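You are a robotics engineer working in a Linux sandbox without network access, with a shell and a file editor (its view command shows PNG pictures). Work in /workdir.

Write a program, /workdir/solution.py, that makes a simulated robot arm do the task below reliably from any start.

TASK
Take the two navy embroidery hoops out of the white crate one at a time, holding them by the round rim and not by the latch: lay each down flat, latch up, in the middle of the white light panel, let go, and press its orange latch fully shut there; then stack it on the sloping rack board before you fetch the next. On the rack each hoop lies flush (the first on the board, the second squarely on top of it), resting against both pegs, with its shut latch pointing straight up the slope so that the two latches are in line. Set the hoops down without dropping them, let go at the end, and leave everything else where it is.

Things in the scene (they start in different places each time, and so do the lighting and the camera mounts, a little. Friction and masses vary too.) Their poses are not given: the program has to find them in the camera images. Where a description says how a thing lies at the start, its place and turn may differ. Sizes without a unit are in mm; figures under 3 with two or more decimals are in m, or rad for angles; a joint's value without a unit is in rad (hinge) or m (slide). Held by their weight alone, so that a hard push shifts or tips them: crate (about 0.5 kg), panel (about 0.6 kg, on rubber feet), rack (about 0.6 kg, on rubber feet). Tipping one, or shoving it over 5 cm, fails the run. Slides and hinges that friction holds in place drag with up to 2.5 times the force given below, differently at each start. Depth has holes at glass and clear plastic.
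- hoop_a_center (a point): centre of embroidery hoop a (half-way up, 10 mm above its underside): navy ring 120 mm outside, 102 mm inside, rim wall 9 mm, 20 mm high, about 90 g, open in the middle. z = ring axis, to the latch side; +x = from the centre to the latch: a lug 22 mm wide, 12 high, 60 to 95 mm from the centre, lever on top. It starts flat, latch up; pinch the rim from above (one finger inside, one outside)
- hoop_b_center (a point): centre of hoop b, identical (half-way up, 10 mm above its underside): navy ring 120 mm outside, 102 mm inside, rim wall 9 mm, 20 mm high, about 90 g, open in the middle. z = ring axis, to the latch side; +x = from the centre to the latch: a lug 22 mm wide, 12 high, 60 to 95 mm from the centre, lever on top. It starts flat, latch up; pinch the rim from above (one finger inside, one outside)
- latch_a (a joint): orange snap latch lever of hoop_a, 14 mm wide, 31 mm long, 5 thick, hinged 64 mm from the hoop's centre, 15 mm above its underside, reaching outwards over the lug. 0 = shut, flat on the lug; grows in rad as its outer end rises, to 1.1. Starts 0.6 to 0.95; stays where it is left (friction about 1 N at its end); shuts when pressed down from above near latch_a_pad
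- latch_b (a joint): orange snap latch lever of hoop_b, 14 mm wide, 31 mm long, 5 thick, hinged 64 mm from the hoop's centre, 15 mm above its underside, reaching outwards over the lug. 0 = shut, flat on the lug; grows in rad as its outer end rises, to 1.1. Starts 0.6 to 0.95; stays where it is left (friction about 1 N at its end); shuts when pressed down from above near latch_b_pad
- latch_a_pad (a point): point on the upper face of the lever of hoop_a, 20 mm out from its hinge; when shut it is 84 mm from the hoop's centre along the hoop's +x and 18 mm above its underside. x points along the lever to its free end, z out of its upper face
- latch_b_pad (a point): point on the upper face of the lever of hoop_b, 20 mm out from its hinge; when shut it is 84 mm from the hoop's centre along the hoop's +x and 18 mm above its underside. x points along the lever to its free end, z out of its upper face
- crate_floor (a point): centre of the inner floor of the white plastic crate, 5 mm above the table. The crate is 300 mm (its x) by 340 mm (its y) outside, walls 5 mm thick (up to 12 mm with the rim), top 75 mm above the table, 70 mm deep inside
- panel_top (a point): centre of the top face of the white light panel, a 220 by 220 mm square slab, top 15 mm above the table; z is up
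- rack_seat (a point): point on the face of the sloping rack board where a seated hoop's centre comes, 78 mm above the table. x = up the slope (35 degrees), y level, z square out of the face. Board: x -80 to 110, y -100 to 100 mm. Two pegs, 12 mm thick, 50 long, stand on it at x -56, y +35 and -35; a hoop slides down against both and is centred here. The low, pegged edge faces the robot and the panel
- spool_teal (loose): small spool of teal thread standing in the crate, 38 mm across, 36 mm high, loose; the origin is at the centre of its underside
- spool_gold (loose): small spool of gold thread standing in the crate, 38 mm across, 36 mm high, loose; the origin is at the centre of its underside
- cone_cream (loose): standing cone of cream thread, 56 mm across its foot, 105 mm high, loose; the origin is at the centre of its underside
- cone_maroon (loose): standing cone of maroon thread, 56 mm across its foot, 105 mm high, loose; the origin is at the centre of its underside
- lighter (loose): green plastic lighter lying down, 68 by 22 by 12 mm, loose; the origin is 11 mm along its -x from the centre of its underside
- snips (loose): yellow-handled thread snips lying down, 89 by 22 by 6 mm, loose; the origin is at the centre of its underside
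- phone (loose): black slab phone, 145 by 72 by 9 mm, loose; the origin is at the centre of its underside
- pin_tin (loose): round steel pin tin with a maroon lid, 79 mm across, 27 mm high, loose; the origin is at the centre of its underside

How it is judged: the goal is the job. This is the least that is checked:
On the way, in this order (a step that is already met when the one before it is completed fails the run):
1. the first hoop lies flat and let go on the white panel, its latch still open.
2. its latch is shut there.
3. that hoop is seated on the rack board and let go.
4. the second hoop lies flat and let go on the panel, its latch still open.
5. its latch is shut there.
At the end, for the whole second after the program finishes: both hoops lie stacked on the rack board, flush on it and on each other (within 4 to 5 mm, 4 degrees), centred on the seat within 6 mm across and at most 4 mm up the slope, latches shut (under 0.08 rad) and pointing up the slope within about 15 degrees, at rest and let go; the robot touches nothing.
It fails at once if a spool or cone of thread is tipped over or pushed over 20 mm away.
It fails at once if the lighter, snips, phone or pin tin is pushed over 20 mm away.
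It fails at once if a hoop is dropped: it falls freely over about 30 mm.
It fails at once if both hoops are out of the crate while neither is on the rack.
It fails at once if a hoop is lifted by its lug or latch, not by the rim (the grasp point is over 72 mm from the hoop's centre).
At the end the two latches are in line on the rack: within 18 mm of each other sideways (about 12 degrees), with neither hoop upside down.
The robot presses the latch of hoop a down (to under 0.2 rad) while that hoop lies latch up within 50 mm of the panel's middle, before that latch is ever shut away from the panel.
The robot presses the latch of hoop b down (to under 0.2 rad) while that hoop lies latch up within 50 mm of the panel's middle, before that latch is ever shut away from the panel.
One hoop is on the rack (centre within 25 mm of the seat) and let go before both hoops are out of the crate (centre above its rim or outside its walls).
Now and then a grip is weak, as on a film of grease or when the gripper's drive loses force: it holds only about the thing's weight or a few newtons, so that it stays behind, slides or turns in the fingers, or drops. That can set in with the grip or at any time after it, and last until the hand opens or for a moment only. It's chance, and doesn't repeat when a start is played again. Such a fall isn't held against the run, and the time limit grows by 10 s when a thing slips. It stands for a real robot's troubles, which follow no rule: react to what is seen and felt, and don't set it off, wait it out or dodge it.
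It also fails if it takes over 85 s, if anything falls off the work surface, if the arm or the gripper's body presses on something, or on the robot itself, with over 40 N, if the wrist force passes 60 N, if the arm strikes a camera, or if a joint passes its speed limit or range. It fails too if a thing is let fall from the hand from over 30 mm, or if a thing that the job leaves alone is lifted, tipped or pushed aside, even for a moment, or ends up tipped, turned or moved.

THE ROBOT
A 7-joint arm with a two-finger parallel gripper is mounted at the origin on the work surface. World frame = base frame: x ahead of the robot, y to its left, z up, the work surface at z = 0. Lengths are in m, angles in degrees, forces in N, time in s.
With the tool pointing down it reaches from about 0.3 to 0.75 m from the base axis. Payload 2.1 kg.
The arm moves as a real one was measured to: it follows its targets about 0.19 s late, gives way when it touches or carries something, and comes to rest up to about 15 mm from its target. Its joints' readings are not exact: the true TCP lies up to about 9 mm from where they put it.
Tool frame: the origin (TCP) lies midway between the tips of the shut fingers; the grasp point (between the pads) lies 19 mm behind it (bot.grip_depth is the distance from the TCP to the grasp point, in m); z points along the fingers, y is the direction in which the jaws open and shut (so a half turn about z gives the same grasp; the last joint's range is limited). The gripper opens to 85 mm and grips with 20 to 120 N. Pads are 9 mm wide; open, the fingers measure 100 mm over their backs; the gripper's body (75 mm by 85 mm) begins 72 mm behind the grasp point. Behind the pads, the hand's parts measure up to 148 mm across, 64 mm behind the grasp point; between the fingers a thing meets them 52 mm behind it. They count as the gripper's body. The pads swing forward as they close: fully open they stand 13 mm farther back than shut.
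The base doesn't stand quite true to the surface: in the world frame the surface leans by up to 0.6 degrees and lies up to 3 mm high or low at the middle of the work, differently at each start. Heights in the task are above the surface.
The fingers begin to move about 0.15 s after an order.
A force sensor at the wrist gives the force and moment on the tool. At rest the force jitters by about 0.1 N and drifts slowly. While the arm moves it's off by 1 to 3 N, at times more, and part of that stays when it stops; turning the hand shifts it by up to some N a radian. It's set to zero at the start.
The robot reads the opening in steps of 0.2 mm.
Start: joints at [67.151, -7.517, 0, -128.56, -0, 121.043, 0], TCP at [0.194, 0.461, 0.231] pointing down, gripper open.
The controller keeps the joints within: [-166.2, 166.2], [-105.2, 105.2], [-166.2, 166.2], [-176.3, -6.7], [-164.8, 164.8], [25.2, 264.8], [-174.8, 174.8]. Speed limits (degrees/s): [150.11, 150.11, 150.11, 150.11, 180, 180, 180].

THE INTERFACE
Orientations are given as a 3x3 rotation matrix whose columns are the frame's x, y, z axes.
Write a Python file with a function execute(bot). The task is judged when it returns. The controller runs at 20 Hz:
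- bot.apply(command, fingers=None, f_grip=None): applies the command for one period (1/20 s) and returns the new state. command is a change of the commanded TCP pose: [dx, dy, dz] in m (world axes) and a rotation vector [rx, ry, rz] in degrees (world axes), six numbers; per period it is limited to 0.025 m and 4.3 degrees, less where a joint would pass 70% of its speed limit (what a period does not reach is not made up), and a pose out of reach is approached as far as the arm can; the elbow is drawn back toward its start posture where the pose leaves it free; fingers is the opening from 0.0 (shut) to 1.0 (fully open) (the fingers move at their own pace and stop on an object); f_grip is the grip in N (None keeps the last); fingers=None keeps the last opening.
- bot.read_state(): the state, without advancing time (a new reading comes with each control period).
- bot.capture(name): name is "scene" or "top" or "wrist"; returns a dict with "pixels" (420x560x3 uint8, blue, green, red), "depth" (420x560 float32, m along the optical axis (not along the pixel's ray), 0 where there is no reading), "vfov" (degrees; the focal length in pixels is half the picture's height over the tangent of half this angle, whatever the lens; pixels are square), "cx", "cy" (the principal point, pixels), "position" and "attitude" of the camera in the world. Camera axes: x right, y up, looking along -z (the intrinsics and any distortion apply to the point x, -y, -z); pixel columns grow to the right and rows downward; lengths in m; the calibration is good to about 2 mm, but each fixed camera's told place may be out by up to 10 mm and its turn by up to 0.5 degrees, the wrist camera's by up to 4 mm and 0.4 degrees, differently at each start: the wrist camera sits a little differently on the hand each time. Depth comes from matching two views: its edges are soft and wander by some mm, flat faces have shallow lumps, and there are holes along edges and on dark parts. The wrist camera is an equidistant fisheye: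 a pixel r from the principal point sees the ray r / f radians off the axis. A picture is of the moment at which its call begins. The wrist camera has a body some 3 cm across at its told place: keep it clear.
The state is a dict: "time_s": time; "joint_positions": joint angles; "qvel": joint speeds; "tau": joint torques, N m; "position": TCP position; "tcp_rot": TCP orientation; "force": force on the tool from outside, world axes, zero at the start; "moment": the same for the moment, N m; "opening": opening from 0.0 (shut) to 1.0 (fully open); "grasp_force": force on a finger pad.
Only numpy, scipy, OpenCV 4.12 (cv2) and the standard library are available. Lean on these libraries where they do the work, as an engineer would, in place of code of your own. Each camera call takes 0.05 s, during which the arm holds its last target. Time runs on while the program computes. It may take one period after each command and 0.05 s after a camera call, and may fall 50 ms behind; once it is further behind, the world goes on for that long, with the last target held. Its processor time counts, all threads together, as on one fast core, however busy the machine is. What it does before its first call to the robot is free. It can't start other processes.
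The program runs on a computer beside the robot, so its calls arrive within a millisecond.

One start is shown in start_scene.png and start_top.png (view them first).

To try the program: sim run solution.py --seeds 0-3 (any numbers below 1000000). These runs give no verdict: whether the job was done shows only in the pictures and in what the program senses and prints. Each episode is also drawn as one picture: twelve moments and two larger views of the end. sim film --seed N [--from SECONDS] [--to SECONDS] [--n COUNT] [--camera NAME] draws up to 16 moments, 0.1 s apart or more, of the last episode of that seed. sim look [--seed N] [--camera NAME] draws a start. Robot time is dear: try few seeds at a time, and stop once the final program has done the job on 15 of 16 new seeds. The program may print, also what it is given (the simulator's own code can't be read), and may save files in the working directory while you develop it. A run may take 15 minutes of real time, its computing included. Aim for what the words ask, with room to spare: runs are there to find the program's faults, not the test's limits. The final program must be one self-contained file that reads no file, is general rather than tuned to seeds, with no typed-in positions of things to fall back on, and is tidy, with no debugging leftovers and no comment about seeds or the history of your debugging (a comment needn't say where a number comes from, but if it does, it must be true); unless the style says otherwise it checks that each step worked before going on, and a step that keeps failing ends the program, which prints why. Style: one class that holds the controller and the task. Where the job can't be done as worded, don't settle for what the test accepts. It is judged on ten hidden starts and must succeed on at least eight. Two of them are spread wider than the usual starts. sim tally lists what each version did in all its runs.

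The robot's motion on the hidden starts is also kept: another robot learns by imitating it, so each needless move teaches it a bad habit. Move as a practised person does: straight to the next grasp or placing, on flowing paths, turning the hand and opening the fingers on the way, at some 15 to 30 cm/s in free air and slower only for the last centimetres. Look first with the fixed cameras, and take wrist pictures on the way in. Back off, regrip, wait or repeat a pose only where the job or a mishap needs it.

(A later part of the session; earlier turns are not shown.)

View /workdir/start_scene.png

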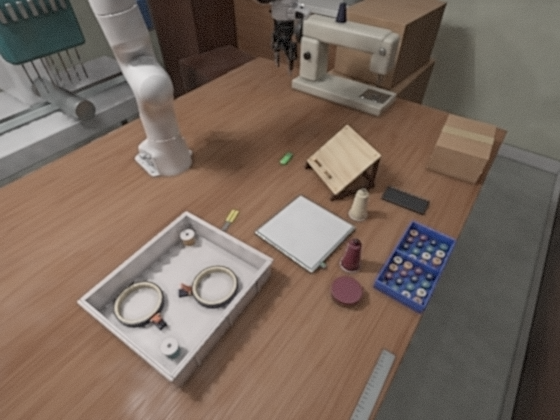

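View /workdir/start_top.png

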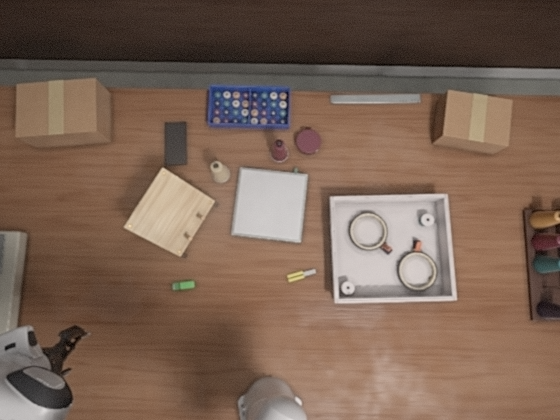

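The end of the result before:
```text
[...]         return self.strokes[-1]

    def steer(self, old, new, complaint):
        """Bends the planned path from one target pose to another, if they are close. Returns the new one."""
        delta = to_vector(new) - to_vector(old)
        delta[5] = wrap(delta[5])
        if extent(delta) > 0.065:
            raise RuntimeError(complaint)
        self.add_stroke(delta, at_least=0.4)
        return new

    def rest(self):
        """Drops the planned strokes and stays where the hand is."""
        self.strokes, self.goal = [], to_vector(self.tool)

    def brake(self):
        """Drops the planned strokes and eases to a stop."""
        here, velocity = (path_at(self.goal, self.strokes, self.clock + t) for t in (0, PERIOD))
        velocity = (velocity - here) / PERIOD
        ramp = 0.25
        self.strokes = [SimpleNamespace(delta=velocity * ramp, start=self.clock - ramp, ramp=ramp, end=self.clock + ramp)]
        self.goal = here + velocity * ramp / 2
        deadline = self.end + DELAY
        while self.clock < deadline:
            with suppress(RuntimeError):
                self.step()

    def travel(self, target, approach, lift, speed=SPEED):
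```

```bash
cd /workdir && wc -l solution.py && sed -n 1,520p solution.py
```

```bash
cd /workdir && sed -n 520,1100p solution.py
```

```text
1158 solution.py
"""Take two embroidery hoops out of a crate, shut their latches on the light panel and stack them on the rack.

The overhead camera gives the layout; wrist pictures taken on the way correct each grasp and placing.
Frames are 4x4 matrices. A hoop's frame lies at the centre of its underside, x to the latch, z up its axis.
Lengths are in m, angles in rad, forces in N.
"""
from collections import deque
from contextlib import suppress
from itertools import product
from types import SimpleNamespace

import cv2
import numpy as np
from numpy.linalg import inv, norm
from scipy import ndimage
from scipy.optimize import least_squares
from scipy.spatial import cKDTree
from scipy.spatial.transform import Rotation

UP = np.array([0.0, 0.0, 1.0])

# The things.
HOOP_HEIGHT = 0.020
RIM_RADIUS = 0.0555             # middle of the rim wall
SEAM_RADIUS = 0.0557            # where the cream lining meets the navy ring
HINGE = np.array([0.064, 0.0, 0.015])
LEVER_FACE = 0.003              # from the hinge up to the lever's upper face
PANEL_SIDE, PANEL_HEIGHT = 0.220, 0.015
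RACK_SLOPE, SEAT_HEIGHT = np.radians(35), 0.078
PEG_TIPS = np.array([(-0.056, 0.035, 0.050), (-0.056, -0.035, 0.050)])
PANEL_FACE = SimpleNamespace(middle=[0, 0, 0], half=[PANEL_SIDE / 2, PANEL_SIDE / 2, 0])
BOARD_FACE = SimpleNamespace(middle=[0.015, 0, 0], half=[0.095, 0.100, 0])
LEVER_SHUT = 0.04               # a lever that looks steeper than this is pressed again

# The hand.
STROKE = 0.085                  # full opening
PINCH_OPENING = 0.028
GRIP_FORCE = 60
TIP_HEIGHT = 0.0045             # of the fingertips above a held hoop's underside
TIP_HALF_WIDTH = 0.007          # of the shut fingertips, along the jaws' direction
HAND_OUTLINE = np.array([(0, 0, 0), (-0.082, 0, -0.155)] + [
    (i * x, j * y, z) for i in (1, -1) for j in (1, -1) for x, y, z in [
        (0.004, 0.021, 0), (0.007, 0.026, -0.030), (0.012, 0.035, -0.055), (0.015, 0.055, -0.070),
        (0.015, 0.070, -0.085), (0.040, 0.045, -0.091)]])

# The motion.
PERIOD = 0.05
SPEED, CREEP_SPEED, ACCELERATION = 0.27, 0.025, 0.6
RACK_SPEED = 0.22               # the wrist's joints turn fast as the hand tilts in over the rack
TURN_RADIUS, TILT_RADIUS = 0.22, 0.55   # turning and tilting are paced like moves along arcs of these radii
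FOREARM_LEAN = 0.545            # sine of the forearm's usual angle to the vertical
WRIST_RANGE = np.radians(142)
ATTEMPTS = 7

# The arm: its links (a, d, alpha) and a spring, damper and friction model fitted to its recorded motion.
LINKS = [(0, 0.333, 0), (0, 0, -90), (0, 0.316, 90), (0.0825, 0, 90), (-0.0825, 0.384, -90), (0, 0, 90), (0.088, 0, 90)]
FLANGE, TOOL_LENGTH = 0.107, 0.298
JOINT_STIFFNESS, FLANGE_STIFFNESS = np.array([45, 31, 55, 19, 23, 14, 4.5]), np.repeat([212, 7.0], 3)
JOINT_DAMPING, FLANGE_DAMPING = np.array([6.3, 6.6, 5.1, 4.1, 2.3, 1.3, 0.54]), np.repeat([15.5, 0.85], 3)
JOINT_FRICTION = np.array([0.45, 0.81, 0.45, 0.62, 0.55, 0.32, 0.18])
JOINT_INERTIA = np.array([0.08, 0.30, 0, 0.03, 0, 0, 0])
JOINT_SAG, HAND_SAG = np.array([0.08, -0.13, -0.06, -0.31, 0.07, -0.10, -0.02]), 1.1
ELBOW_MASS, WRIST_MASS, HAND_MASS = 2.7, 2.7, 0.64
JOINT_SPEED_LIMIT = np.radians([150, 150, 150, 150, 180, 180, 180])
DELAY = 0.075

# Path following: feedback gains, and how readily friction is pushed through to take out an error.
GAIN_P, GAIN_I, ERROR_LOOKAHEAD = 0.45, 1.3, 0.1
CATCH_UP_RATE, SLIDING_SPEED = 6.0, 0.025

# The overhead map of the bench.
MAP_ORIGIN, MAP_CELL, MAP_SHAPE = np.array([0.0, -0.9]), 0.003, (330, 600)


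# ---------------------------------------------------------------- geometry

def unit(v):
    return v / np.maximum(norm(v, axis=-1, keepdims=True), 1e-12)


def wrap(angle):
    return (angle + np.pi) % (2 * np.pi) - np.pi


def azimuth(v):
    return np.arctan2(v[..., 1], v[..., 0])


def heading(angle):
    return np.stack([np.cos(angle), np.sin(angle), np.zeros_like(angle)], axis=-1)


def angle_between(a, b):
    return np.arctan2(norm(np.cross(a, b)), a @ b)


def frame(origin, x, z):
    """The frame at origin with axis z, and its x axis as near to x as can be."""
    z = unit(np.asarray(z, float))
    y = unit(np.cross(z, x))
    result = np.eye(4)
    result[:3] = np.column_stack([np.cross(y, z), y, z, origin])
    return result


def shift(x, y, z):
    return frame([x, y, z], [1, 0, 0], UP)


def to_world(pose, points):
    return points @ pose[:3, :3].T + pose[:3, 3]


def to_local(pose, points):
    return (points - pose[:3, 3]) @ pose[:3, :3]


def circle(radius, height, count):
    return radius * heading(np.linspace(0, 2 * np.pi, count, endpoint=False)) + height * UP


HOOP_UNDERSIDE = np.vstack([circle(0.060, 0, 16), (0.095, 0.011, 0), (0.095, -0.011, 0)])


def fit_plane(points, tolerances, guess=None):
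    """Coefficients of z = a x + b y + c through most of the points, and which points lie on that plane."""
    rows = np.column_stack([points[:, :2], np.ones(len(points))]).astype(float)
    plane = np.linalg.lstsq(rows, points[:, 2])[0] if guess is None else guess
    for tolerance in tolerances:
        on = abs(rows @ plane - points[:, 2]) < tolerance
        plane = np.linalg.lstsq(rows[on], points[on, 2])[0]
    return plane, on


def plane_normal(plane):
    return unit(np.array([-plane[0], -plane[1], 1.0]))


def densest(values, width):
    """The middle of the densest cluster of values."""
    values = np.sort(values)
    counts = np.searchsorted(values, values + width) - np.searchsorted(values, values - width)
    return values[abs(values - values[counts.argmax()]) < width].mean()


# ---------------------------------------------------------------- pictures

def focal_length(shot):
    return shot["depth"].shape[0] / 2 / np.tan(np.radians(shot["vfov"]) / 2)


def pixel_rays(shot, fisheye):
    """Each pixel's ray in the camera's frame, scaled to unit depth."""
    row, column = np.indices(shot["depth"].shape)
    x, y = (column - shot["cx"]) / focal_length(shot), (row - shot["cy"]) / focal_length(shot)
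    off_axis = np.maximum(np.hypot(x, y), 1e-9)
    stretch = np.tan(off_axis) / off_axis if fisheye else 1.0
    return np.dstack([x * stretch, -y * stretch, -np.ones_like(x)]).astype(np.float32)


def camera_pose(shot):
    pose = np.eye(4)
    pose[:3, :3], pose[:3, 3] = shot["attitude"], shot["position"]
    return pose


def make_view(shot, rays, camera, fisheye):
    """A picture as Lab colour, world rays and world points."""
    rays = cv2.transform(rays, camera[:3, :3])
    lab = cv2.cvtColor(shot["pixels"], cv2.COLOR_BGR2LAB).astype(np.float32) - np.float32([0, 128, 128])
    return SimpleNamespace(lab=cv2.GaussianBlur(lab, (0, 0), 0.7), rays=rays, valid=shot["depth"] > 0,
                           points=rays * shot["depth"][..., None] + camera[:3, 3].astype(np.float32),
                           camera=camera, fisheye=fisheye, focal=focal_length(shot), cx=shot["cx"], cy=shot["cy"])


def sample(view, image, points):
    """The image's values where a 2-d array of world points appears; zero outside the picture."""
    x, y, z = np.moveaxis(to_local(view.camera, points), -1, 0)
    across = np.maximum(np.hypot(x, y), 1e-9)
    scale = view.focal * (np.arctan2(across, -z) / across if view.fisheye else -1 / z)
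    return cv2.remap(image, np.float32(view.cx + scale * x), np.float32(view.cy - scale * y), cv2.INTER_LINEAR)


def wrist_camera_error(points):
    """How far off the wrist camera sees the fully open hand, from its points in the tool frame."""
    x, y, z = points.T
    pads = (z > -0.045) & (z < -0.020) & (abs(x) < 0.020) & (abs(y) > 0.030) & (abs(y) < 0.065)
    dx = densest(x[pads], 0.001) + 0.0045
    dy = (np.percentile(y[pads & (y > 0)], 10) + np.percentile(y[pads & (y < 0)], 90)) / 2
    # The knuckles' inner faces form a V whose width tells the height.
    flare, level, half_width = 0.82, -0.092, 0.0444
    knuckles = (abs(z - level) < 0.008) & (abs(x - dx + 0.006) < 0.007) & (abs(y) > 0.030) & (abs(y) < 0.058)
    seen = np.mean([densest((abs(y) - flare * (z - level))[knuckles & (side * y > 0)], 0.001) for side in (1, -1)])
    return np.array([dx, dy, (half_width - seen) / flare])


# ---------------------------------------------------------------- the overhead view

def table_plane(view):
    points = view.points[::4, ::4][view.valid[::4, ::4]]
    points = points[(points[:, 0] > 0.2) & (norm(points[:, :2], axis=1) < 0.9) & (abs(points[:, 2]) < 0.04)]
    return fit_plane(points, (0.012, 0.006, 0.004, 0.003), np.array([0, 0, np.median(points[:, 2])]))[0]


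def heights(view, table):
    """Each pixel's height above the table, with small holes filled."""
    height = np.float32(view.points[..., 2] - view.points[..., :2] @ table[:2] - table[2]) * view.valid
    return np.where(view.valid, height, cv2.medianBlur(height, 5))


def blobs(view, mask, thickness):
    """The world points of each large patch of the mask that is at least so many pixels thick."""
    mask = cv2.morphologyEx(np.uint8(mask), cv2.MORPH_OPEN, np.ones((thickness, thickness), np.uint8))
    count, labels, stats, _ = cv2.connectedComponentsWithStats(mask)
    return [view.points[(labels == i) & view.valid] for i in range(1, count) if stats[i, cv2.CC_STAT_AREA] > 800]


def find_panel(view, table, height):
    white = norm(view.lab[..., 1:], axis=-1) < 10
    for points in blobs(view, white & (abs(cv2.medianBlur(height, 5) - PANEL_HEIGHT) < 0.006), 7):
        centre, sides, turn = cv2.minAreaRect(points[:, :2].copy())
        if np.allclose(sides, PANEL_SIDE, atol=0.025):
            top = [*centre, table @ [*centre, 1] + PANEL_HEIGHT]
            return frame(top, heading(np.radians(turn)), plane_normal(table))
    raise RuntimeError("the light panel is not to be seen")


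def find_rack(view, table, height):
    """The frame of the rack's seat."""
    weight = cv2.GaussianBlur(np.float32(view.valid), (0, 0), 2.5)[..., None] + 1e-6
    smooth = cv2.GaussianBlur(view.points * view.valid[..., None], (0, 0), 2.5) / weight
    normals = unit(np.cross(np.gradient(smooth, axis=0), np.gradient(smooth, axis=1)))
    raised = (height > 0.028) & (height < 0.16)
    sloping = abs(np.arccos(np.minimum(abs(normals[..., 2]), 1)) - RACK_SLOPE) < np.radians(13)
    for points in blobs(view, raised & sloping, 9):
        plane, on = fit_plane(points, (0.010, 0.006, 0.005))
        if abs(angle_between(plane_normal(plane), UP) - RACK_SLOPE) > np.radians(6) or on.mean() < 0.7:
            continue
        board = frame(points[on].mean(axis=0), UP, plane_normal(plane))
        local = to_local(board, view.points[raised & view.valid])
        low, high = np.percentile(local[np.all(abs(local) < [0.060, 0.130, 0.005], axis=1), 1], (3, 97))
        above_table = board[2, 3] - table @ [*board[:2, 3], 1]
        return board @ shift((SEAT_HEIGHT - above_table) / np.sin(RACK_SLOPE), (low + high) / 2, 0)
    raise RuntimeError("the rack is not to be seen")


def find_flat_hoops(view, table, height):
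    """Rough frames of the hoops that lie flat, the clearest first."""
    smooth = cv2.GaussianBlur(height, (0, 0), 0.8)
    ridges = np.minimum(cv2.morphologyEx(smooth, cv2.MORPH_TOPHAT, np.ones((9, 9), np.uint8)), 0.014)
    cells = np.moveaxis(np.indices(MAP_SHAPE), 0, -1) * MAP_CELL + MAP_ORIGIN
    grid = np.dstack([cells, cells @ table[:2] + table[2] + HOOP_HEIGHT + 0.005])
    margin = 25
    radius = np.hypot(*(np.indices((2 * margin + 1,) * 2) - margin)) * MAP_CELL
    ring = np.float32(np.exp(-((radius - RIM_RADIUS) / 0.005) ** 2))
    ridges = sample(view, ridges, grid)
    tall = cv2.matchTemplate(ridges, ring / ring.sum(), cv2.TM_CCORR) > 0.004
    match = cv2.matchTemplate(ridges, ring, cv2.TM_CCOEFF_NORMED) * tall
    hoops = []
    while match.max() > 0.45 and len(hoops) < 2:
        column, row = cv2.minMaxLoc(match)[3]
        cv2.circle(match, (column, row), 15, 0, -1)
        centre = grid[row + margin, column + margin]
        offset = view.points - np.float32(centre)
        distance = np.hypot(offset[..., 0], offset[..., 1])
        inside = view.valid & (distance < 0.035)
        floor = np.median(view.points[inside, 2]) if inside.any() else np.inf
        around = view.valid & (abs(distance - 0.077) < 0.015) & (abs(view.points[..., 2] - floor - 0.028) < 0.020)
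        if not around.any():
            continue
        bearings, redness = heading(azimuth(offset[around])), np.maximum(view.lab[around, 1] - 5, 0)
        alike = bearings @ bearings.T > np.cos(0.2)
        latch = (alike[(alike @ redness).argmax()] * redness) @ bearings + 1e-6
        hoops.append(frame([*centre[:2], floor], latch, plane_normal(table)))
    return hoops


def find_obstacles(view, height, hoops):
    """World points on everything that stands on the bench, except the arm and the hoops."""
    arm = ndimage.maximum_filter(height > 0.19, 13)
    points = view.points[view.valid & ~arm & (cv2.medianBlur(height, 3) > 0.024)]
    reach = norm(points[:, :2], axis=1)
    keep = (reach > 0.24) & (reach < 0.95)
    for hoop in hoops:
        x, y, z = to_local(hoop, points).T
        keep &= (z > 0.045) | ((np.hypot(x, y) > 0.067) & (np.hypot(x - 0.080, y) > 0.024))
    return points[keep]


# ---------------------------------------------------------------- the wrist view

def seam_pixels(view):
    """Points, rays and cream-ward directions of the pixels where cream borders on something dark."""
    light = np.ascontiguousarray(view.lab[..., 0])
    gx, gy = cv2.Sobel(light, cv2.CV_16S, 1, 0), cv2.Sobel(light, cv2.CV_16S, 0, 1)
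    edges = (cv2.Canny(gx, gy, 50, 80, L2gradient=True) > 0) & view.valid
    pixels = np.argwhere(edges[4:-4, 4:-4]) + 4
    here = tuple(pixels.T)
    uphill = unit(np.column_stack([gy[here], gx[here]]).astype(float))
    bright, dark = (tuple(np.rint(pixels + steps * uphill).astype(int).T) for steps in (3, -2))
    x, y, z = to_local(view.tool, view.points[here]).T
    on_hand = (abs(x) < 0.030) & (abs(y) < 0.080) & (z < -0.028)
    keep = ((view.lab[bright][:, 2] > 5) & (view.lab[bright][:, 1] < 0.45 * view.lab[bright][:, 2])
            & (light[dark] < 0.7 * light[bright]) & ~on_hand)
    rays = unit(view.rays[here][keep])
    return view.points[here][keep], rays, unit(unit(view.rays[bright][keep]) - rays)


def ring_consensus(points, inward, eye):
    """The circle of the seam's size that most points agree with (RANSAC), as a frame, or None."""
    a, b, c = points[np.random.default_rng(0).integers(len(points), size=(3, 5000))].astype(float)
    u, v = b - a, c - a
    normal = np.cross(u, v)
    area = np.sum(normal ** 2, axis=1, keepdims=True) + 1e-18
    spoke = np.cross(np.sum(u * u, axis=1)[:, None] * v - np.sum(v * v, axis=1)[:, None] * u, normal) / (2 * area)
    plausible = np.flatnonzero((abs(norm(spoke, axis=1) - SEAM_RADIUS) < 0.004) & (area[:, 0] > 0.0012 ** 2))[:150]
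    if not len(plausible):
        return None
    centres, normals = (a + spoke)[plausible], unit(normal[plausible])
    stride = len(points) // 400 + 1
    offset = centres[:, None] - points[::stride]
    agree = ((abs(norm(offset, axis=2) - SEAM_RADIUS) < 0.003)
             & (abs(np.einsum("hpi,hi->hp", offset, normals)) < 0.004)
             & (np.einsum("hpi,pi->hp", offset, inward[::stride]) > 0.015))
    best = agree.sum(axis=1).argmax()
    return frame(centres[best], spoke[plausible[best]], normals[best] * np.sign(normals[best] @ (eye - centres[best])))


def refine_ring(ring, points, rays, inward, eye):
    """Fits the ring to the seam's rays and depths. Returns it and the share of its circumference that was seen."""
    local = to_local(ring, points)
    on = ((abs(norm(local[:, :2], axis=1) - SEAM_RADIUS) < 0.004) & (abs(local[:, 2]) < 0.006)
          & (np.sum((ring[:3, 3] - points) * inward, axis=1) > 0.015))
    if on.sum() < 40:
        return ring, 0.0
    local, rays, eye = local[on], rays[on] @ ring[:3, :3], to_local(ring, eye)

    def misfit(p):
        normal = plane_normal(p[3:])
        hits = eye + rays * ((p[:3] - eye) @ normal / (rays @ normal))[:, None]
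        return np.concatenate([norm(hits - p[:3], axis=1) - SEAM_RADIUS, 0.3 * (local - p[:3]) @ normal])

    fit = least_squares(misfit, np.zeros(5), loss="soft_l1", f_scale=0.0005, x_scale=[1, 1, 1, 20, 20], max_nfev=8)
    close = abs(fit.fun[:len(local)]) < 0.0015
    seen = np.mean(np.histogram(azimuth(local[close]), 36, (-np.pi, np.pi))[0] > 1)
    return ring @ frame(fit.x[:3], [1, 0, 0], plane_normal(fit.x[3:])), seen


def is_open_inside(view, ring):
    """Whether the depth falls away inside the ring, as it does at a hoop's top but not at its foot."""
    inside = to_world(ring, circle(0.043, 0, 48))[None]
    rise = to_local(ring, sample(view, view.points, inside)[0])[:, 2]
    rise = rise[rise < 0.025]
    return len(rise) > 0 and np.median(rise) < -0.007


def find_latch(view, hoop):
    """The latch's bearing in the hoop's frame and the lever's angle, or None if it is hidden."""
    offset = view.points - np.float32(hoop[:3, 3])
    near = view.valid & (np.einsum("ijk,ijk->ij", offset, offset) < 0.105 ** 2)
    local = to_local(hoop, view.points[near])
    _, red, yellow = view.lab[near].T
    radius, bearings = norm(local[:, :2], axis=1), azimuth(local)
    out, up = radius - HINGE[0], local[:, 2] - HINGE[2]
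    orange = np.zeros(near.shape, np.uint8)
    orange[near] = (red > 7) & (red > 0.4 * yellow) & (yellow > 6) & (out > 0) & (up > -0.004) & (np.hypot(out, up) < 0.035)
    lever = (cv2.erode(orange, np.ones((3, 3), np.uint8))[near] > 0) & (np.hypot(out, up) > 0.010)
    if not lever.any():
        return None
    spread = wrap(bearings - (middle := azimuth(np.median(heading(bearings[lever]), axis=0))))
    stray, lever = np.sum(lever & (abs(spread) > 0.2)), lever & (abs(spread) < 0.2)
    pixel = norm(hoop[:3, 3] - view.camera[:3, 3]) / view.focal
    if lever.sum() * pixel ** 2 < 50e-6 or stray > 0.4 * lever.sum():
        return None
    # The rim beside the hinge is the best reference for the lever's height.
    rim = (abs(spread) < 0.4) & (abs(radius - RIM_RADIUS) < 0.002) & (abs(local[:, 2] - HOOP_HEIGHT) < 0.003)
    out, up = out[lever], up[lever] - (np.median(local[rim, 2]) - HOOP_HEIGHT if rim.any() else 0)
    angle = np.median(np.arctan2(up, out) - np.arcsin(LEVER_FACE / np.hypot(out, up)))
    return middle + np.mean(np.percentile(spread[lever], (10, 90))), angle


def find_hoop(view, expected, within, other):
    """The hoop nearest to the expected one, within the given distance of it, that is not the other hoop.

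    Returns its frame and its lever's angle (None if the latch is hidden: then the expected x axis is kept), or None.
    """
    points, rays, inward = seam_pixels(view)
    eye = view.camera[:3, 3]
    keep = norm(points - expected[:3, 3], axis=1) < within + 0.065
    nearest = None
    for _ in range(4):
        ring = ring_consensus(points[keep], inward[keep], eye) if keep.sum() > 60 else None
        if ring is None:
            break
        ring, seen = refine_ring(ring, points[keep], rays[keep], inward[keep], eye)
        hoop = frame(to_world(ring, -HOOP_HEIGHT * UP), expected[:3, 0], ring[:3, 2])
        distance = norm(hoop[:3, 3] - expected[:3, 3])
        if seen > 0.3 and distance < within and norm(hoop[:3, 3] - other[:3, 3]) > 0.014 and is_open_inside(view, ring):
            nearest, within = hoop, distance
        if within < 0.030:
            break
        local = to_local(ring, points)
        keep &= np.hypot(norm(local[:, :2], axis=1) - SEAM_RADIUS, local[:, 2]) > 0.005
    if nearest is None:
        return None
    bearing, lever = find_latch(view, nearest) or (0.0, None)
    return nearest @ frame(np.zeros(3), heading(bearing), UP), lever


def find_clutter(view, hoop):
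    """World points on low things in and around a fallen hoop that a fingertip could land on."""
    x, y, z = np.moveaxis(to_local(hoop, view.points[::2, ::2]), -1, 0)
    radius = np.hypot(x, y)
    low = (z > 0.004) & (z < 0.030) & (radius < 0.110)
    own = (abs(radius - RIM_RADIUS) < 0.009) | (np.hypot(x - 0.080, y) < 0.026)
    return view.points[::2, ::2][ndimage.binary_erosion(view.valid[::2, ::2] & low & ~own)]


def refine_face(view, pose, face, within=0.045):
    """The frame of a flat rectangular face, corrected by its plane and its outline, or None."""
    local = to_local(pose, view.points[::3, ::3][view.valid[::3, ::3]])
    local = local[np.all(abs(local - face.middle) < np.add(face.half, [-0.010, -0.010, 0.025]), axis=1)]
    if len(local) < 300:
        return None
    plane, _ = fit_plane(local, (0.005, 0.003, 0.002), np.array([0, 0, densest(local[:, 2], 0.003)]))
    if norm(plane[:2]) > 0.1:
        return None
    pose = pose @ frame(plane[2] * UP, [1, 0, 0], plane_normal(plane))

    # Scan outwards across each edge, in steps of 0.5 mm: depth tells roughly where the face ends, colour exactly.
    level = (view.points @ np.float32(pose[:3, 2]) - np.float32(pose[:3, 2] @ pose[:3, 3])) * view.valid
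    steps = np.arange(-within - 0.008, within + 0.008, 0.0005)
    along = np.linspace(-0.085, 0.085, 35)
    rows, offsets = [], []
    for outward in heading(np.arange(4) * np.pi / 2):
        edge = face.middle + outward * face.half + along[:, None] * np.cross(UP, outward)
        scan = to_world(pose, edge[:, None] + steps[:, None] * outward)
        colours = sample(view, view.lab, scan) * np.float32([0.4, 1, 1])
        changes = ndimage.gaussian_filter1d(colours, 2.5, axis=1, order=1)
        for (x, y, _), rise, colour, change in zip(edge, sample(view, level, scan), colours, changes):
            i = np.argmax(rise < -0.004)
            if not 16 <= i < len(steps) - 16 or rise[i - 16:i + 16].max() > 0.004 or rise[i + 14] > -0.005:
                continue
            contrast = colour[i + 8:i + 16].mean(axis=0) - colour[i - 16:i - 8].mean(axis=0)
            peak = (change[i - 9:i + 10] @ contrast).argmax()
            if norm(contrast) > 4 and 0 < peak < 18:
                rows.append([*outward[:2], x * outward[1] - y * outward[0]])
                offsets.append(steps[i - 9 + peak])
    if len(rows) < 16 or np.abs(rows)[:, :2].sum(axis=0).min() < 6:
        return None
    rows, offsets = np.array(rows), np.array(offsets)
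    x, y, turn = least_squares(lambda p: rows @ p - offsets, np.zeros(3), loss="soft_l1", f_scale=0.0007).x
    return pose @ frame([x, y, 0], heading(turn), UP)


# ---------------------------------------------------------------- grasps and paths

def to_vector(pose):
    """A tool pose as x, y, z, tilt about x and y, and yaw. The yaw is wound so that the last joint stays in range."""
    axis = np.cross(-UP, pose[:3, 2])
    tilt = unit(axis) * angle_between(-UP, pose[:3, 2])
    yaw, bearing = azimuth(Rotation.from_rotvec(-tilt).apply(pose[:3, 0])), azimuth(pose[:3, 3])
    return np.array([*pose[:3, 3], *tilt[:2], bearing + wrap(yaw - bearing)])


def rotations(vectors):
    """The tool's orientation for each pose vector."""
    tilt, yaw = vectors[..., 3:] * [1, 1, 0], vectors[..., 3:] * [0, 0, 1]
    return Rotation.from_rotvec(tilt) * Rotation.from_rotvec(yaw) * Rotation.from_rotvec([np.pi, 0, 0])


def to_frame(vector):
    return displaced(np.eye(4), np.concatenate([vector[:3], rotations(vector).as_rotvec()]))


def placed(vectors, points):
    """Tool-frame points in the world, for each pose vector."""
    return points @ rotations(vectors).as_matrix().transpose(0, 2, 1) + vectors[:, None, :3]


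def extent(delta):
    return max(norm(delta[:3]), TURN_RADIUS * norm(delta[3:]))


def make_stroke(delta, start, speed=SPEED, at_least=0.3):
    """A straight, eased change of the pose vector. Strokes that overlap in time add up to a flowing path."""
    length = max(extent(delta), TILT_RADIUS * norm(delta[3:5]))
    ramp = max(min(np.sqrt(length / ACCELERATION), speed / ACCELERATION), at_least / 2)
    return SimpleNamespace(delta=delta, start=start, ramp=ramp, end=start + ramp + max(length / speed, ramp))


def progress(stroke, time):
    def covered(t):
        easing = np.clip(t, 0, stroke.ramp)
        return (easing - stroke.ramp / np.pi * np.sin(np.pi * easing / stroke.ramp)) / 2 + np.maximum(t - stroke.ramp, 0)

    cruise = stroke.end - stroke.start - stroke.ramp
    return (covered(time - stroke.start) - covered(time - stroke.start - cruise)) / cruise


def path_at(goal, strokes, time):
    to_go = (np.multiply.outer(1 - progress(stroke, time), stroke.delta) for stroke in strokes)
    return goal - sum(to_go, np.zeros(np.shape(time) + (6,)))


def move_by(offset):
    return np.array([*offset, 0, 0, 0])


def rim_grip(bearing, side, lean=0.0):
    """The tool's frame in the hoop's, pinching the rim at a bearing from the latch, the hoop on one side of the jaws."""
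    outward = heading(bearing)
    across = side * np.cross(outward, UP)
    fingers = -UP * np.cos(lean) - across * np.sin(lean)
    pinch_height = 0.012
    return frame(RIM_RADIUS * outward + pinch_height * UP + (pinch_height - TIP_HEIGHT) * fingers, across, fingers)


def lever_press(angle):
    """The tool's frame in the hoop's when the shut fingertips' outer edge lies on the lever, near its end."""
```

```text
    """The tool's frame in the hoop's when the shut fingertips' outer edge lies on the lever, near its end."""
    along, off = np.array([np.cos(angle), 0, np.sin(angle)]), np.array([-np.sin(angle), 0, np.cos(angle)])
    return frame(HINGE + 0.025 * along + LEVER_FACE * off - [TIP_HALF_WIDTH, 0, 0], [0, -1, 0], -UP)


def hoop_outline(hoop, shut):
    """Points along the top of a hoop and its latch."""
    latch = [(0.080, 0, 0.020 if shut else 0.042), (0.095, 0, 0.020 if shut else 0.034)]
    return to_world(hoop, np.vstack([circle(RIM_RADIUS, HOOP_HEIGHT, 36), latch]))


def map_cells(points):
    cells = np.clip(((points[..., :2] - MAP_ORIGIN) / MAP_CELL).astype(int), 0, np.subtract(MAP_SHAPE, 1))
    return cells[..., 0], cells[..., 1]


def height_map(points, floor):
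    """The height of the highest point within 24 mm of each cell."""
    cells = np.full(MAP_SHAPE, floor, np.float32)
    np.maximum.at(cells, map_cells(points), np.float32(points[:, 2]))
    return cv2.dilate(cells, cv2.getStructuringElement(cv2.MORPH_ELLIPSE, (17, 17)))


def last_joint(vectors):
    """Roughly the last joint's angle in each pose. The forearm's roll, needed to tilt sideways, takes its share."""
    tilt_bearing, tilt = azimuth(vectors[:, 3:5]) + np.pi / 2 - azimuth(vectors), norm(vectors[:, 3:5], axis=1)
    roll = np.arctan2(np.sin(tilt) * np.sin(tilt_bearing), FOREARM_LEAN - np.sin(tilt) * np.cos(tilt_bearing))
    return azimuth(vectors) - vectors[:, 5] - 0.9 * roll


def awkwardness(vectors, obstacles, floor):
    """The cost of hand poses for being near obstacles, under the floor, far out, tilted or beyond the wrist's range."""
    hand = placed(vectors, HAND_OUTLINE)
    room = obstacles.query(hand, distance_upper_bound=0.035)[0].min(axis=1)
    reach, tilt = norm(vectors[:, :2], axis=1), norm(vectors[:, 3:5], axis=1)
    return ((np.maximum(0.035 - room, 0) / 0.008) ** 3 + 100 * (hand[..., 2].min(axis=1) < floor)
            + (np.maximum(abs(reach - 0.53) - 0.18, 0) / 0.02) ** 2 + (tilt / 0.35) ** 3
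            + 1000 * (abs(last_joint(vectors)) > WRIST_RANGE))


def lowest_point(hoop):
    return to_world(hoop, HOOP_UNDERSIDE)[:, 2].min()


# ---------------------------------------------------------------- the arm's response

def twist_between(a, b):
    """The shift and rotation vector from one frame to another, in world axes."""
    return np.concatenate([b[:3, 3] - a[:3, 3], Rotation.from_matrix(b[:3, :3] @ a[:3, :3].T).as_rotvec()])


def displaced(pose, twist):
    result = pose.copy()
    result[:3, :3] = Rotation.from_rotvec(twist[3:]).as_matrix() @ pose[:3, :3]
    result[:3, 3] += twist[:3]
    return result


def arm_model(joints):
    """The tool's Jacobian and the arm's stiffness, damping and inertia matrices."""
    link, axes, origins = np.eye(4), [], []
    for (a, d, alpha), angle in zip(LINKS, joints):
        ca, sa, c, s = np.cos(np.radians(alpha)), np.sin(np.radians(alpha)), np.cos(angle), np.sin(angle)
        link = link @ [[c, -s, 0, a], [s * ca, c * ca, -sa, -sa * d], [s * sa, c * sa, ca, ca * d], [0, 0, 0, 1]]
        axes.append(link[:3, 2])
        origins.append(link[:3, 3])

    def jacobian(point, joints_before=7):
        return np.vstack([np.cross(axes, point - origins).T, np.transpose(axes)]) * (np.arange(7) < joints_before)

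    tool, flange, hand = (jacobian(origins[6] + out * axes[6]) for out in (TOOL_LENGTH, FLANGE, TOOL_LENGTH / 2))
    lumps = [(ELBOW_MASS, jacobian(origins[3], 3)), (WRIST_MASS, jacobian(origins[5], 5)), (HAND_MASS, hand)]
    return (tool, np.diag(JOINT_STIFFNESS) + flange.T * FLANGE_STIFFNESS @ flange,
            np.diag(JOINT_DAMPING) + flange.T * FLANGE_DAMPING @ flange,
            np.diag(JOINT_INERTIA) + sum(mass * lump[:3].T @ lump[:3] for mass, lump in lumps))


# ---------------------------------------------------------------- the robot and its task

class HoopStacker:
    """Drives the arm and does the job. A step that goes wrong raises RuntimeError with the reason."""

    def __init__(self, bot):
        self.bot = bot
        self.state = bot.read_state()
        self.command = self.tool                    # the arm's present target
        self.goal = to_vector(self.tool)            # where the planned strokes end
        self.home = self.tool
        self.strokes = []
        self.clock = 0.0                            # time along the strokes
        self.trim = np.zeros(6)                     # makes up for what the arm's model misses
        self.recent_force = deque([self.state["force"]], 8)
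        self.opening = STROKE

        self.hoop = None                            # frame of the hoop being handled, when last seen lying
        self.other = None                           # frame of the other hoop
        self.held = None                            # the hoop's frame in the tool's while it is gripped
        self.lever = None                           # its lever's angle, when last seen
        self.shut = False                           # whether it has been pressed shut
        self.clutter = np.empty((0, 3))             # low things around it, if it has fallen
        self.level = 0                              # hoops on the rack so far
        self.registered = False                     # whether the layout has been lined up with the hand's view
        self.panel, self.seat, self.obstacles = None, None, None
        self.survey()

    # ------------------------------------------------------------ moving

    @property
    def tool(self):
        return frame(self.state["position"], self.state["tcp_rot"][:, 0], self.state["tcp_rot"][:, 2])

    @property
    def gap(self):
        return self.state["opening"] * STROKE

    @property
    def end(self):
        return max([self.clock] + [stroke.end for stroke in self.strokes])

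    def step(self, periods=1):
        """Sends the next target along the strokes, led so far that the springy arm keeps to the path.

        A target that will be held for several periods is taken from the middle of that time.
        """
        time = self.clock + PERIOD * (periods + 1) / 2
        times = np.add.outer([self.clock - DELAY, time], [-PERIOD, 0, PERIOD]).ravel()
        last_due, due, next_due, before, aim, after = map(to_frame, path_at(self.goal, self.strokes, times))
        self.clock += periods * PERIOD
        self.strokes = [stroke for stroke in self.strokes if stroke.end > self.clock - DELAY - PERIOD]

        error = twist_between(self.tool, due)
        self.trim = np.clip(self.trim + GAIN_I * PERIOD * error, *np.outer([-1, 1], [0.06] * 3 + [0.25] * 3))
        jacobian, stiffness, damping, inertia = arm_model(np.radians(self.state["joint_positions"]))
        inverse = jacobian.T @ inv(jacobian @ jacobian.T + 1e-4 * np.eye(6))
        qvel = np.radians(self.state["qvel"])
        error += ERROR_LOOKAHEAD * (twist_between(last_due, next_due) / (2 * PERIOD) - jacobian @ qvel)
        speeds = qvel + inverse @ (twist_between(before, after) / (2 * PERIOD) - jacobian @ qvel)
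        accelerations = inverse @ (twist_between(aim, after) - twist_between(before, aim)) / PERIOD ** 2
        torques = (inertia @ accelerations + damping @ speeds + JOINT_SAG + HAND_SAG * jacobian[2]
                   + JOINT_FRICTION * np.tanh((speeds + CATCH_UP_RATE * inverse @ error) / SLIDING_SPEED))
        lead = jacobian @ np.linalg.solve(stiffness, torques)

        change = twist_between(self.command, displaced(aim, lead + self.trim + GAIN_P * error))
        excess = max(1, norm(change[:3]) / 0.024, norm(change[3:]) / np.radians(4.2),
                     np.max(abs(inverse @ change) / (0.62 * PERIOD * JOINT_SPEED_LIMIT)))
        change /= excess
        self.clock -= PERIOD * max(0, 1 - 1.5 / excess)     # the path waits for an arm that is at its speed limits
        self.command = displaced(self.command, change)
        self.feel(self.bot.apply([*change[:3], *np.degrees(change[3:])], self.opening / STROKE, GRIP_FORCE))

    def feel(self, state):
        """Takes in a new state and raises on a lost or failing grip or a knock."""
        weakened = state["grasp_force"] < GRIP_FORCE / 3 <= self.state["grasp_force"]
        self.state = state
        earlier, jolt = norm([self.recent_force[-1], state["force"]] - np.median(self.recent_force, axis=0), axis=1)
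        self.recent_force.append(state["force"])
        if self.held is not None and self.gap < 0.0015:
            self.hoop, self.held = self.tool @ self.held, None
            raise RuntimeError("the hoop slipped out of the fingers")
        if jolt > 35 or min(earlier, jolt) > 16:
            self.rest()
            self.recent_force.extend([self.state["force"]] * 8)
            raise RuntimeError("the hand ran into something")
        if self.held is not None and weakened:
            raise RuntimeError("the grip went weak")

    def run_until(self, time):
        while self.clock < time - PERIOD / 2:
            self.step()

    def add_stroke(self, delta, start=None, **pace):
        self.strokes.append(make_stroke(delta, self.clock if start is None else max(start, self.clock), **pace))
        self.goal = self.goal + delta
        return self.strokes[-1]

    def steer(self, old, new, complaint):
        """Bends the planned path from one target pose to another, if they are close. Returns the new one."""
        delta = to_vector(new) - to_vector(old)
        delta[5] = wrap(delta[5])
        if extent(delta) > 0.065:
            raise RuntimeError(complaint)
        self.add_stroke(delta, at_least=0.4)
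        return new

    def rest(self):
        """Drops the planned strokes and stays where the hand is."""
        self.strokes, self.goal = [], to_vector(self.tool)

    def brake(self):
        """Drops the planned strokes and eases to a stop."""
        here, velocity = (path_at(self.goal, self.strokes, self.clock + t) for t in (0, PERIOD))
        velocity = (velocity - here) / PERIOD
        ramp = 0.25
        self.strokes = [SimpleNamespace(delta=velocity * ramp, start=self.clock - ramp, ramp=ramp, end=self.clock + ramp)]
        self.goal = here + velocity * ramp / 2
        deadline = self.end + DELAY
        while self.clock < deadline:
            with suppress(RuntimeError):
                self.step()

    def travel(self, target, approach, lift, speed=SPEED):
        """Plans lifting, crossing and coming down along the approach as one path, as low and round as is clear.

        Returns the crossing and the descending stroke.
        """
        things, body = [self.fixtures(self.other)], HAND_OUTLINE
        if self.held is None:
            things.append(hoop_outline(self.hoop, self.shut))
        else:
            body = np.vstack([body, to_world(self.held, HOOP_UNDERSIDE)])
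        surface = height_map(np.vstack(things), self.panel[2, 3])
        finish = to_vector(target)

        def route(height, lift_overlap, descent_overlap):
            first = self.goal + move_by(lift) * max(1, (height - self.goal[2]) / lift[2])
            last = finish - move_by(approach) * max(1, (finish[2] - height) / approach[2])
            up = make_stroke(first - self.goal, self.clock)
            cross = make_stroke(last - first, up.end - lift_overlap * (up.end - up.start), speed)
            duration = make_stroke(finish - last, 0).end
            down = make_stroke(finish - last, max(cross.end - descent_overlap * duration, up.end - PERIOD))
            # A crossing that would pass close to the base bows outwards.
            middle = (first + last)[:3] * [0.5, 0.5, 0]
            bow = move_by(unit(middle) * max(0.40 - norm(middle), 0) * (norm(cross.delta[:3]) > 0.4))
            half = (cross.end - cross.start) / 2
            return [up, cross, down, make_stroke(bow, cross.start, at_least=half),
                    make_stroke(-bow, cross.start + half, at_least=half)]

        def is_clear(strokes):
            cross = strokes[1]
            times = np.arange(cross.start, cross.end, PERIOD)
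            done = progress(cross, times)
            times = times[np.minimum(done, 1 - done) * extent(cross.delta) > 0.005]
            if not len(times):
                return True
            points = placed(path_at(finish, self.strokes + strokes, times), body)
            return np.all(points[..., 2] > surface[map_cells(points)] + 0.015)

        overlaps = (1.0, 0.85, 0.7, 0.55, 0.4)
        height = next((z for z in np.arange(0.04, 0.22, 0.008) if is_clear(route(z, 0.4, 0.4))), 0.22)
        lift_overlap = next((k for k in overlaps if is_clear(route(height, k, 0.4))), 0.4)
        descent_overlap = next((k for k in overlaps if is_clear(route(height, lift_overlap, k))), 0.4)
        strokes = route(height, lift_overlap, descent_overlap)
        self.strokes, self.goal = self.strokes + strokes, finish
        return strokes[1:3]

    def touch(self, direction, contact, threshold, free=0.005, beyond=0.008):
        """Follows the planned strokes and creeps on until the force is felt, at most a little beyond the contact point.

        Nothing is expected to touch until the hand is within the free distance of that point.
        Returns whether the force was felt.
        """
        remaining = (contact - self.goal[:3]) @ direction + beyond
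        self.add_stroke(move_by(remaining * direction), self.end - 0.2, speed=CREEP_SPEED)
        deadline = self.end + 0.3
        unloaded = np.median(self.recent_force, axis=0)
        felt = False
        while self.clock < deadline and not felt:
            self.step()
            push, position = (unloaded - self.state["force"]) @ direction, self.state["position"]
            if (contact - position) @ direction < free:
                felt = push > threshold
            elif push > 10 or (path_at(self.goal, self.strokes, self.clock - DELAY)[:3] - position) @ direction > 0.014:
                self.rest()
                raise RuntimeError("something was in the way")
            else:
                unloaded = np.median(self.recent_force, axis=0)
        self.rest()
        return felt

    def grip(self, planned):
        """Closes the fingers on the rim, and anew if the grip feels weak."""
        for _ in range(3):
            self.opening = 0.0
            deadline = self.clock + 0.6
            while self.clock < deadline:
                self.step()
                if self.state["grasp_force"] > GRIP_FORCE / 2 and 0.002 < self.gap < 0.013:
                    self.held, self.clutter = inv(planned), np.empty((0, 3))
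                    return
            if not 0.002 < self.gap < 0.013:
                break
            self.release()
        raise RuntimeError("the fingers got no firm hold of the rim")

    def release(self):
        if self.held is not None:
            self.hoop, self.held = self.tool @ self.held, None
        self.opening = PINCH_OPENING
        deadline = self.clock + 1.0
        while self.gap < 0.010:
            if self.clock > deadline:
                raise RuntimeError("the fingers did not open")
            self.step()

    # ------------------------------------------------------------ looking

    def survey(self):
        """Calibrates the wrist camera on the open fingers and takes the layout from overhead."""
        shot = self.bot.capture("wrist")
        self.wrist_rays, self.told_mount = pixel_rays(shot, True), inv(self.tool) @ camera_pose(shot)
        hand = make_view(shot, self.wrist_rays, self.told_mount, True)
        self.mount = shift(*-wrist_camera_error(hand.points[hand.valid])) @ self.told_mount

        try:
            self.take_layout(*self.look_from("top"))
        except RuntimeError:
            self.take_layout(*self.look_from("scene"))

    def take_layout(self, view, table, height):
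        self.panel, self.seat = find_panel(view, table, height), find_rack(view, table, height)
        hoops = find_flat_hoops(view, table, height)
        if len(hoops) < 2:
            raise RuntimeError("two hoops are not to be seen")
        self.obstacles = find_obstacles(view, height, hoops)
        self.hoop, self.other = min([hoops, hoops[::-1]], key=lambda pair: self.plan_to_panel(*pair)[0])

    def look_from(self, camera):
        """A fixed camera's view, the table's plane in it and each pixel's height."""
        shot = self.bot.capture(camera)
        view = make_view(shot, pixel_rays(shot, False), camera_pose(shot), False)
        table = table_plane(view)
        return view, table, heights(view, table)

    def look(self):
        self.step(periods=2)
        shot = self.bot.capture("wrist")
        self.feel(self.bot.read_state())
        tool = camera_pose(shot) @ inv(self.told_mount)
        view = make_view(shot, self.wrist_rays, tool @ self.mount, True)
        view.tool = tool
        return view

    def see_hoop(self, view, within=0.050):
        """Updates the lying hoop's pose from a wrist view. Returns whether it was there."""
        found = find_hoop(view, self.hoop, within, self.other)
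        if found is None:
            return False
        if not self.registered:
            # The overhead camera's error is much the same all over the bench.
            offset = found[0][:3, 3] - self.hoop[:3, 3]
            self.obstacles, self.registered = self.obstacles + offset, True
            self.other, self.panel, self.seat = (shift(*offset) @ pose for pose in (self.other, self.panel, self.seat))
        self.hoop, self.lever = found
        return True

    def see_held_hoop(self, view):
        """Updates the hoop's pose in the hand from a wrist view. Returns whether it was there."""
        found = find_hoop(view, view.tool @ self.held, 0.080, self.other)
        if found is None or abs(norm(to_local(found[0], view.tool[:3, 3])[:2]) - RIM_RADIUS) > 0.020:
            return False
        self.held = inv(view.tool) @ found[0]
        return True

    def see_panel(self, view):
        panel = refine_face(view, self.panel, PANEL_FACE)
        self.panel = self.panel if panel is None else panel
        return panel is not None

    def see_rack(self, view):
        seat = refine_face(view, self.seat, BOARD_FACE)
        self.seat = self.seat if seat is None else seat
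        return seat is not None

    # ------------------------------------------------------------ planning

    def rack_grip(self):
        """The grip opposite the latch. It leans if the wrist would otherwise be straight (singular) at the rack."""
        skew = wrap(azimuth(self.seat[:3, 0]) - azimuth(self.seat[:3, 3]))
        return rim_grip(np.pi, -1, np.clip(np.sin(RACK_SLOPE) * (np.radians(28) - skew), 0, np.radians(14)))

    def on_panel(self, bearing):
        return frame(self.panel[:3, 3], heading(bearing), self.panel[:3, 2])

    def stack_place(self):
        return self.seat @ shift(0, 0, self.level * HOOP_HEIGHT)

    def lies_on_panel(self):
        x, y, z = to_local(self.panel, self.hoop[:3, 3])
        return np.hypot(x, y) < 0.025 and abs(z) < 0.005 and angle_between(self.hoop[:3, 2], UP) < 0.1

    def lies_on_stack(self):
        error = inv(self.stack_place()) @ self.hoop
        return (np.all(abs(error[:3, 3]) < [0.003, 0.004, 0.003]) and angle_between(error[:3, 2], UP) < np.radians(3)
                and self.lever is not None and abs(azimuth(error[:3, 0])) < np.radians(5))

    def fixtures(self, other):
        return np.vstack([self.obstacles, to_world(self.seat, PEG_TIPS), hoop_outline(other, self.level > 0)])

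    def obstacles_around(self, hoop, other):
        """A search tree of what stands higher than the hoop's underside."""
        points = self.fixtures(other)
        return cKDTree(np.vstack([points[to_local(hoop, points)[:, 2] > 0.012], self.clutter]), balanced_tree=False)

    def needs_laying(self):
        """Whether the hoop must be laid on the panel, to shut its latch or to be gripped afresh for the rack."""
        if self.held is not None:
            return not self.shut or norm(twist_between(self.held, inv(self.rack_grip()))[3:]) > np.radians(15)
        if self.lever is None or not (self.shut or self.lies_on_panel()):
            return True
        regrip = to_vector(self.hoop @ self.rack_grip())[None]
        return awkwardness(regrip, self.obstacles_around(self.hoop, self.other), lowest_point(self.hoop))[0] > 30

    def plan_to_panel(self, hoop, other):
        """The cost, grip and latch bearing on the panel that leave the hand room and need the least turning."""
        if self.held is None:
            leans = np.radians([0, -20, 20] if angle_between(hoop[:3, 2], UP) > np.radians(15) else [0])
            grips = [rim_grip(*choice) for choice in product(np.radians(np.arange(60, 301, 15)), (1, -1), leans)]
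            picks = np.array([to_vector(hoop @ grip) for grip in grips])
            pick_costs = (awkwardness(picks, self.obstacles_around(hoop, other), lowest_point(hoop))
                          + 0.3 * abs(picks[:, 5] - self.goal[5]))
        else:
            grips, picks, pick_costs = [inv(self.held)], self.goal[None], np.zeros(1)

        bearings = np.radians(np.arange(0, 360, 15))
        spin = Rotation.from_rotvec(np.outer(bearings, UP))
        obstacles = self.obstacles_around(self.panel, other)

        def at_panel(grip):
            """The hand's yaw and awkwardness for each bearing of the latch."""
            vector = to_vector(grip)
            positions, tilts = self.panel[:3, 3] + spin.apply(vector[:3]), spin.apply(vector[3:] * [1, 1, 0])
            yaws = azimuth(positions) + wrap(vector[5] + bearings - azimuth(positions))
            return yaws, awkwardness(np.column_stack([positions, tilts[:, :2], yaws]), obstacles, -np.inf)

        (_, press_costs), (regrip_yaws, regrip_costs) = at_panel(lever_press(0.0)), at_panel(self.rack_grip())
        later_costs = press_costs + regrip_costs + 0.6 * (regrip_yaws - to_vector(self.seat @ self.rack_grip())[5]) ** 2
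        plans = []
        for i in np.flatnonzero(pick_costs < pick_costs.min() + 8):
            yaws, lay_costs = at_panel(grips[i])
            turning = 0.4 * (yaws - picks[i, 5]) ** 2 + 2 * abs(yaws - regrip_yaws)
            costs = pick_costs[i] + lay_costs + later_costs + turning
            plans.append((costs.min(), grips[i], bearings[costs.argmin()]))
        return min(plans, key=lambda plan: plan[0])

    # ------------------------------------------------------------ the steps of the job

    def reach(self, pose_in_hoop, standoff, opening):
        """Brings the hand to a standoff above a pose on the lying hoop, steering by wrist pictures on the way in."""
        def target():
            return self.hoop @ shift(0, 0, standoff) @ pose_in_hoop()

        aim = target()
        approach = np.clip(0.15 * norm(aim[:3, 3] - self.goal[:3]), 0.020, 0.070)
        cross, down = self.travel(aim, -approach * self.hoop[:3, 2], -0.001 * self.tool[:3, 2])
        self.run_until(cross.start + 0.25)
        self.opening = opening
        seen = False
        for time in (cross.end - 0.65, down.end - 0.4):
            self.run_until(time)
            seen |= self.see_hoop(self.look())
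            aim = self.steer(aim, target(), "the hoop lies otherwise than expected")
        if not seen:
            raise RuntimeError("the hoop is not where it was")
        return down

    def pick(self, grip):
        standoff = 0.014
        down = self.reach(lambda: grip, standoff, PINCH_OPENING)
        self.check_latch()
        self.add_stroke(move_by(-standoff * self.hoop[:3, 2]), down.end - 0.2, at_least=0.45)
        deadline = self.end + 0.7
        while norm(self.state["position"] - self.goal[:3]) > 0.004:
            if self.clock > deadline:
                raise RuntimeError("the fingers could not get down around the rim")
            self.step()
        self.grip(grip)

    def check_latch(self):
        if self.shut and self.lever is not None and self.lever > LEVER_SHUT:
            self.shut = False
            raise RuntimeError("the latch is still open")

    def carry(self, target, approach, see_place, speed=SPEED):
        """Brings the held hoop to the hand pose target(), steering by wrist pictures of hoop and place on the way in.

        Returns whether the place was seen.
        """
        aim = target()
        lift = max(0.030 - norm((self.tool @ self.held - self.hoop)[:3, 3]), 0.001)
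        cross, down = self.travel(aim, approach, -lift * self.tool[:3, 2], speed)
        seen = False
        for time in (cross.end - 0.8, min(cross.end - 0.15, down.end - 0.45)):
            self.run_until(time)
            view = self.look()
            if not self.see_held_hoop(view):
                raise RuntimeError("the hoop is not to be seen in the hand")
            self.step()
            seen |= see_place(view)
            aim = self.steer(aim, target(), "the hoop has turned in the fingers")
        return seen

    def lay_on_panel(self, bearing):
        standoff = 0.008

        def target():
            """The hand's pose with the hoop over the panel's middle, as flat as the hand can tilt to hold it."""
            vector = to_vector(self.on_panel(bearing) @ inv(self.held))
            vector[3:5] /= max(1, norm(vector[3:5]) / np.radians(22))
            hoop = to_frame(vector) @ self.held
            vector[:3] += self.panel[:3, 3] + standoff * UP - [*hoop[:2, 3], lowest_point(hoop)]
            return to_frame(vector)

        self.carry(target, -0.025 * UP, self.see_panel)
        if not self.touch(-UP, self.goal[:3] - standoff * UP, 3.5, beyond=0.015):
            raise RuntimeError("the hoop did not touch the panel")
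        self.release()

    def press_latch(self):
        """Follows the lever's arc down with the shut fingertips, so that the hoop stays put, and presses it home."""
        def start_angle():
            return np.clip(0.95 if self.lever is None else self.lever, 0.3, 1.0) + 0.1

        down = self.reach(lambda: lever_press(start_angle()), 0.004, 0.0)
        if not self.lies_on_panel() or self.lever is None:
            raise RuntimeError("the hoop does not lie latch up in the middle of the panel")
        start = down.end - 0.15
        for angle in (0.55 * start_angle(), 0.15):
            chord = (self.hoop @ lever_press(angle))[:3, 3] - self.goal[:3]
            start = self.add_stroke(move_by(chord), start, speed=0.05).end - 0.15
        home = (self.hoop @ lever_press(0.0))[:3, 3]
        felt = self.touch(-self.hoop[:3, 2], home, 8.0, free=0.040, beyond=0.015)
        if not felt or abs((self.state["position"] - home) @ self.hoop[:3, 2]) > 0.005:
            raise RuntimeError("the latch did not go home")
        self.shut = True

    def seat_on_rack(self):
        """Lands the hoop a little up the slope, slides it against the pegs, lets go and checks it while backing off."""
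        uphill, standoff = 0.006, 0.009

        def target():
            return self.stack_place() @ shift(uphill, 0, standoff) @ inv(self.held)

        approach = self.seat[:3, :3] @ [-0.008, 0, self.level * HOOP_HEIGHT - 0.060]
        if not self.carry(target, approach, self.see_rack, RACK_SPEED):
            raise RuntimeError("the rack is not to be seen from the hand")
        slope, _, normal = self.seat[:3, :3].T
        self.touch(-normal, self.goal[:3] - standoff * normal, 3.0)
        self.touch(-slope, (self.stack_place() @ inv(self.held))[:3, 3], 3.0, free=0.003)
        self.release()
        self.run_until(self.add_stroke(move_by(0.070 * normal)).start + 0.25)
        view = self.look()
        self.see_rack(view)
        self.step()
        if not (self.see_hoop(view) and self.lies_on_stack()):
            raise RuntimeError("the hoop is not seated squarely")
        self.check_latch()
        self.step()

    # ------------------------------------------------------------ mishaps

    def watch_hoop_settle(self):
        """Looks for the loose hoop from where the hand is until it lies still. Returns whether it was found."""
        for attempt in range(10):
            before, view = self.hoop, self.look()
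            if not self.see_hoop(view, 0.35):
                if attempt:
                    return False
            elif attempt and extent(twist_between(before, self.hoop)) < 0.008:
                self.clutter = find_clutter(view, self.hoop)
                return True
        return False

    def go_to(self, pose):
        self.travel(pose, -0.001 * UP, -0.001 * self.tool[:3, 2])
        self.run_until(self.end)

    def search(self):
        """Finds the loose hoop: from where the hand is, then from high above it, then by the overhead camera."""
        if self.watch_hoop_settle():
            return
        ahead = unit(self.hoop[:3, 3] * [1, 1, 0])
        distance = np.clip(norm(self.hoop[:2, 3]) + 0.08, 0.40, 0.68)
        self.go_to(frame(distance * ahead + 0.22 * UP, ahead, -UP))
        if self.watch_hoop_settle():
            return
        self.go_to(self.home)
        for hoop in find_flat_hoops(*self.look_from("top")):
            if norm(hoop[:2, 3] - self.other[:2, 3]) > 0.050:
                self.hoop, self.lever = hoop, None
                return
        raise RuntimeError("the hoop is nowhere to be seen")
```

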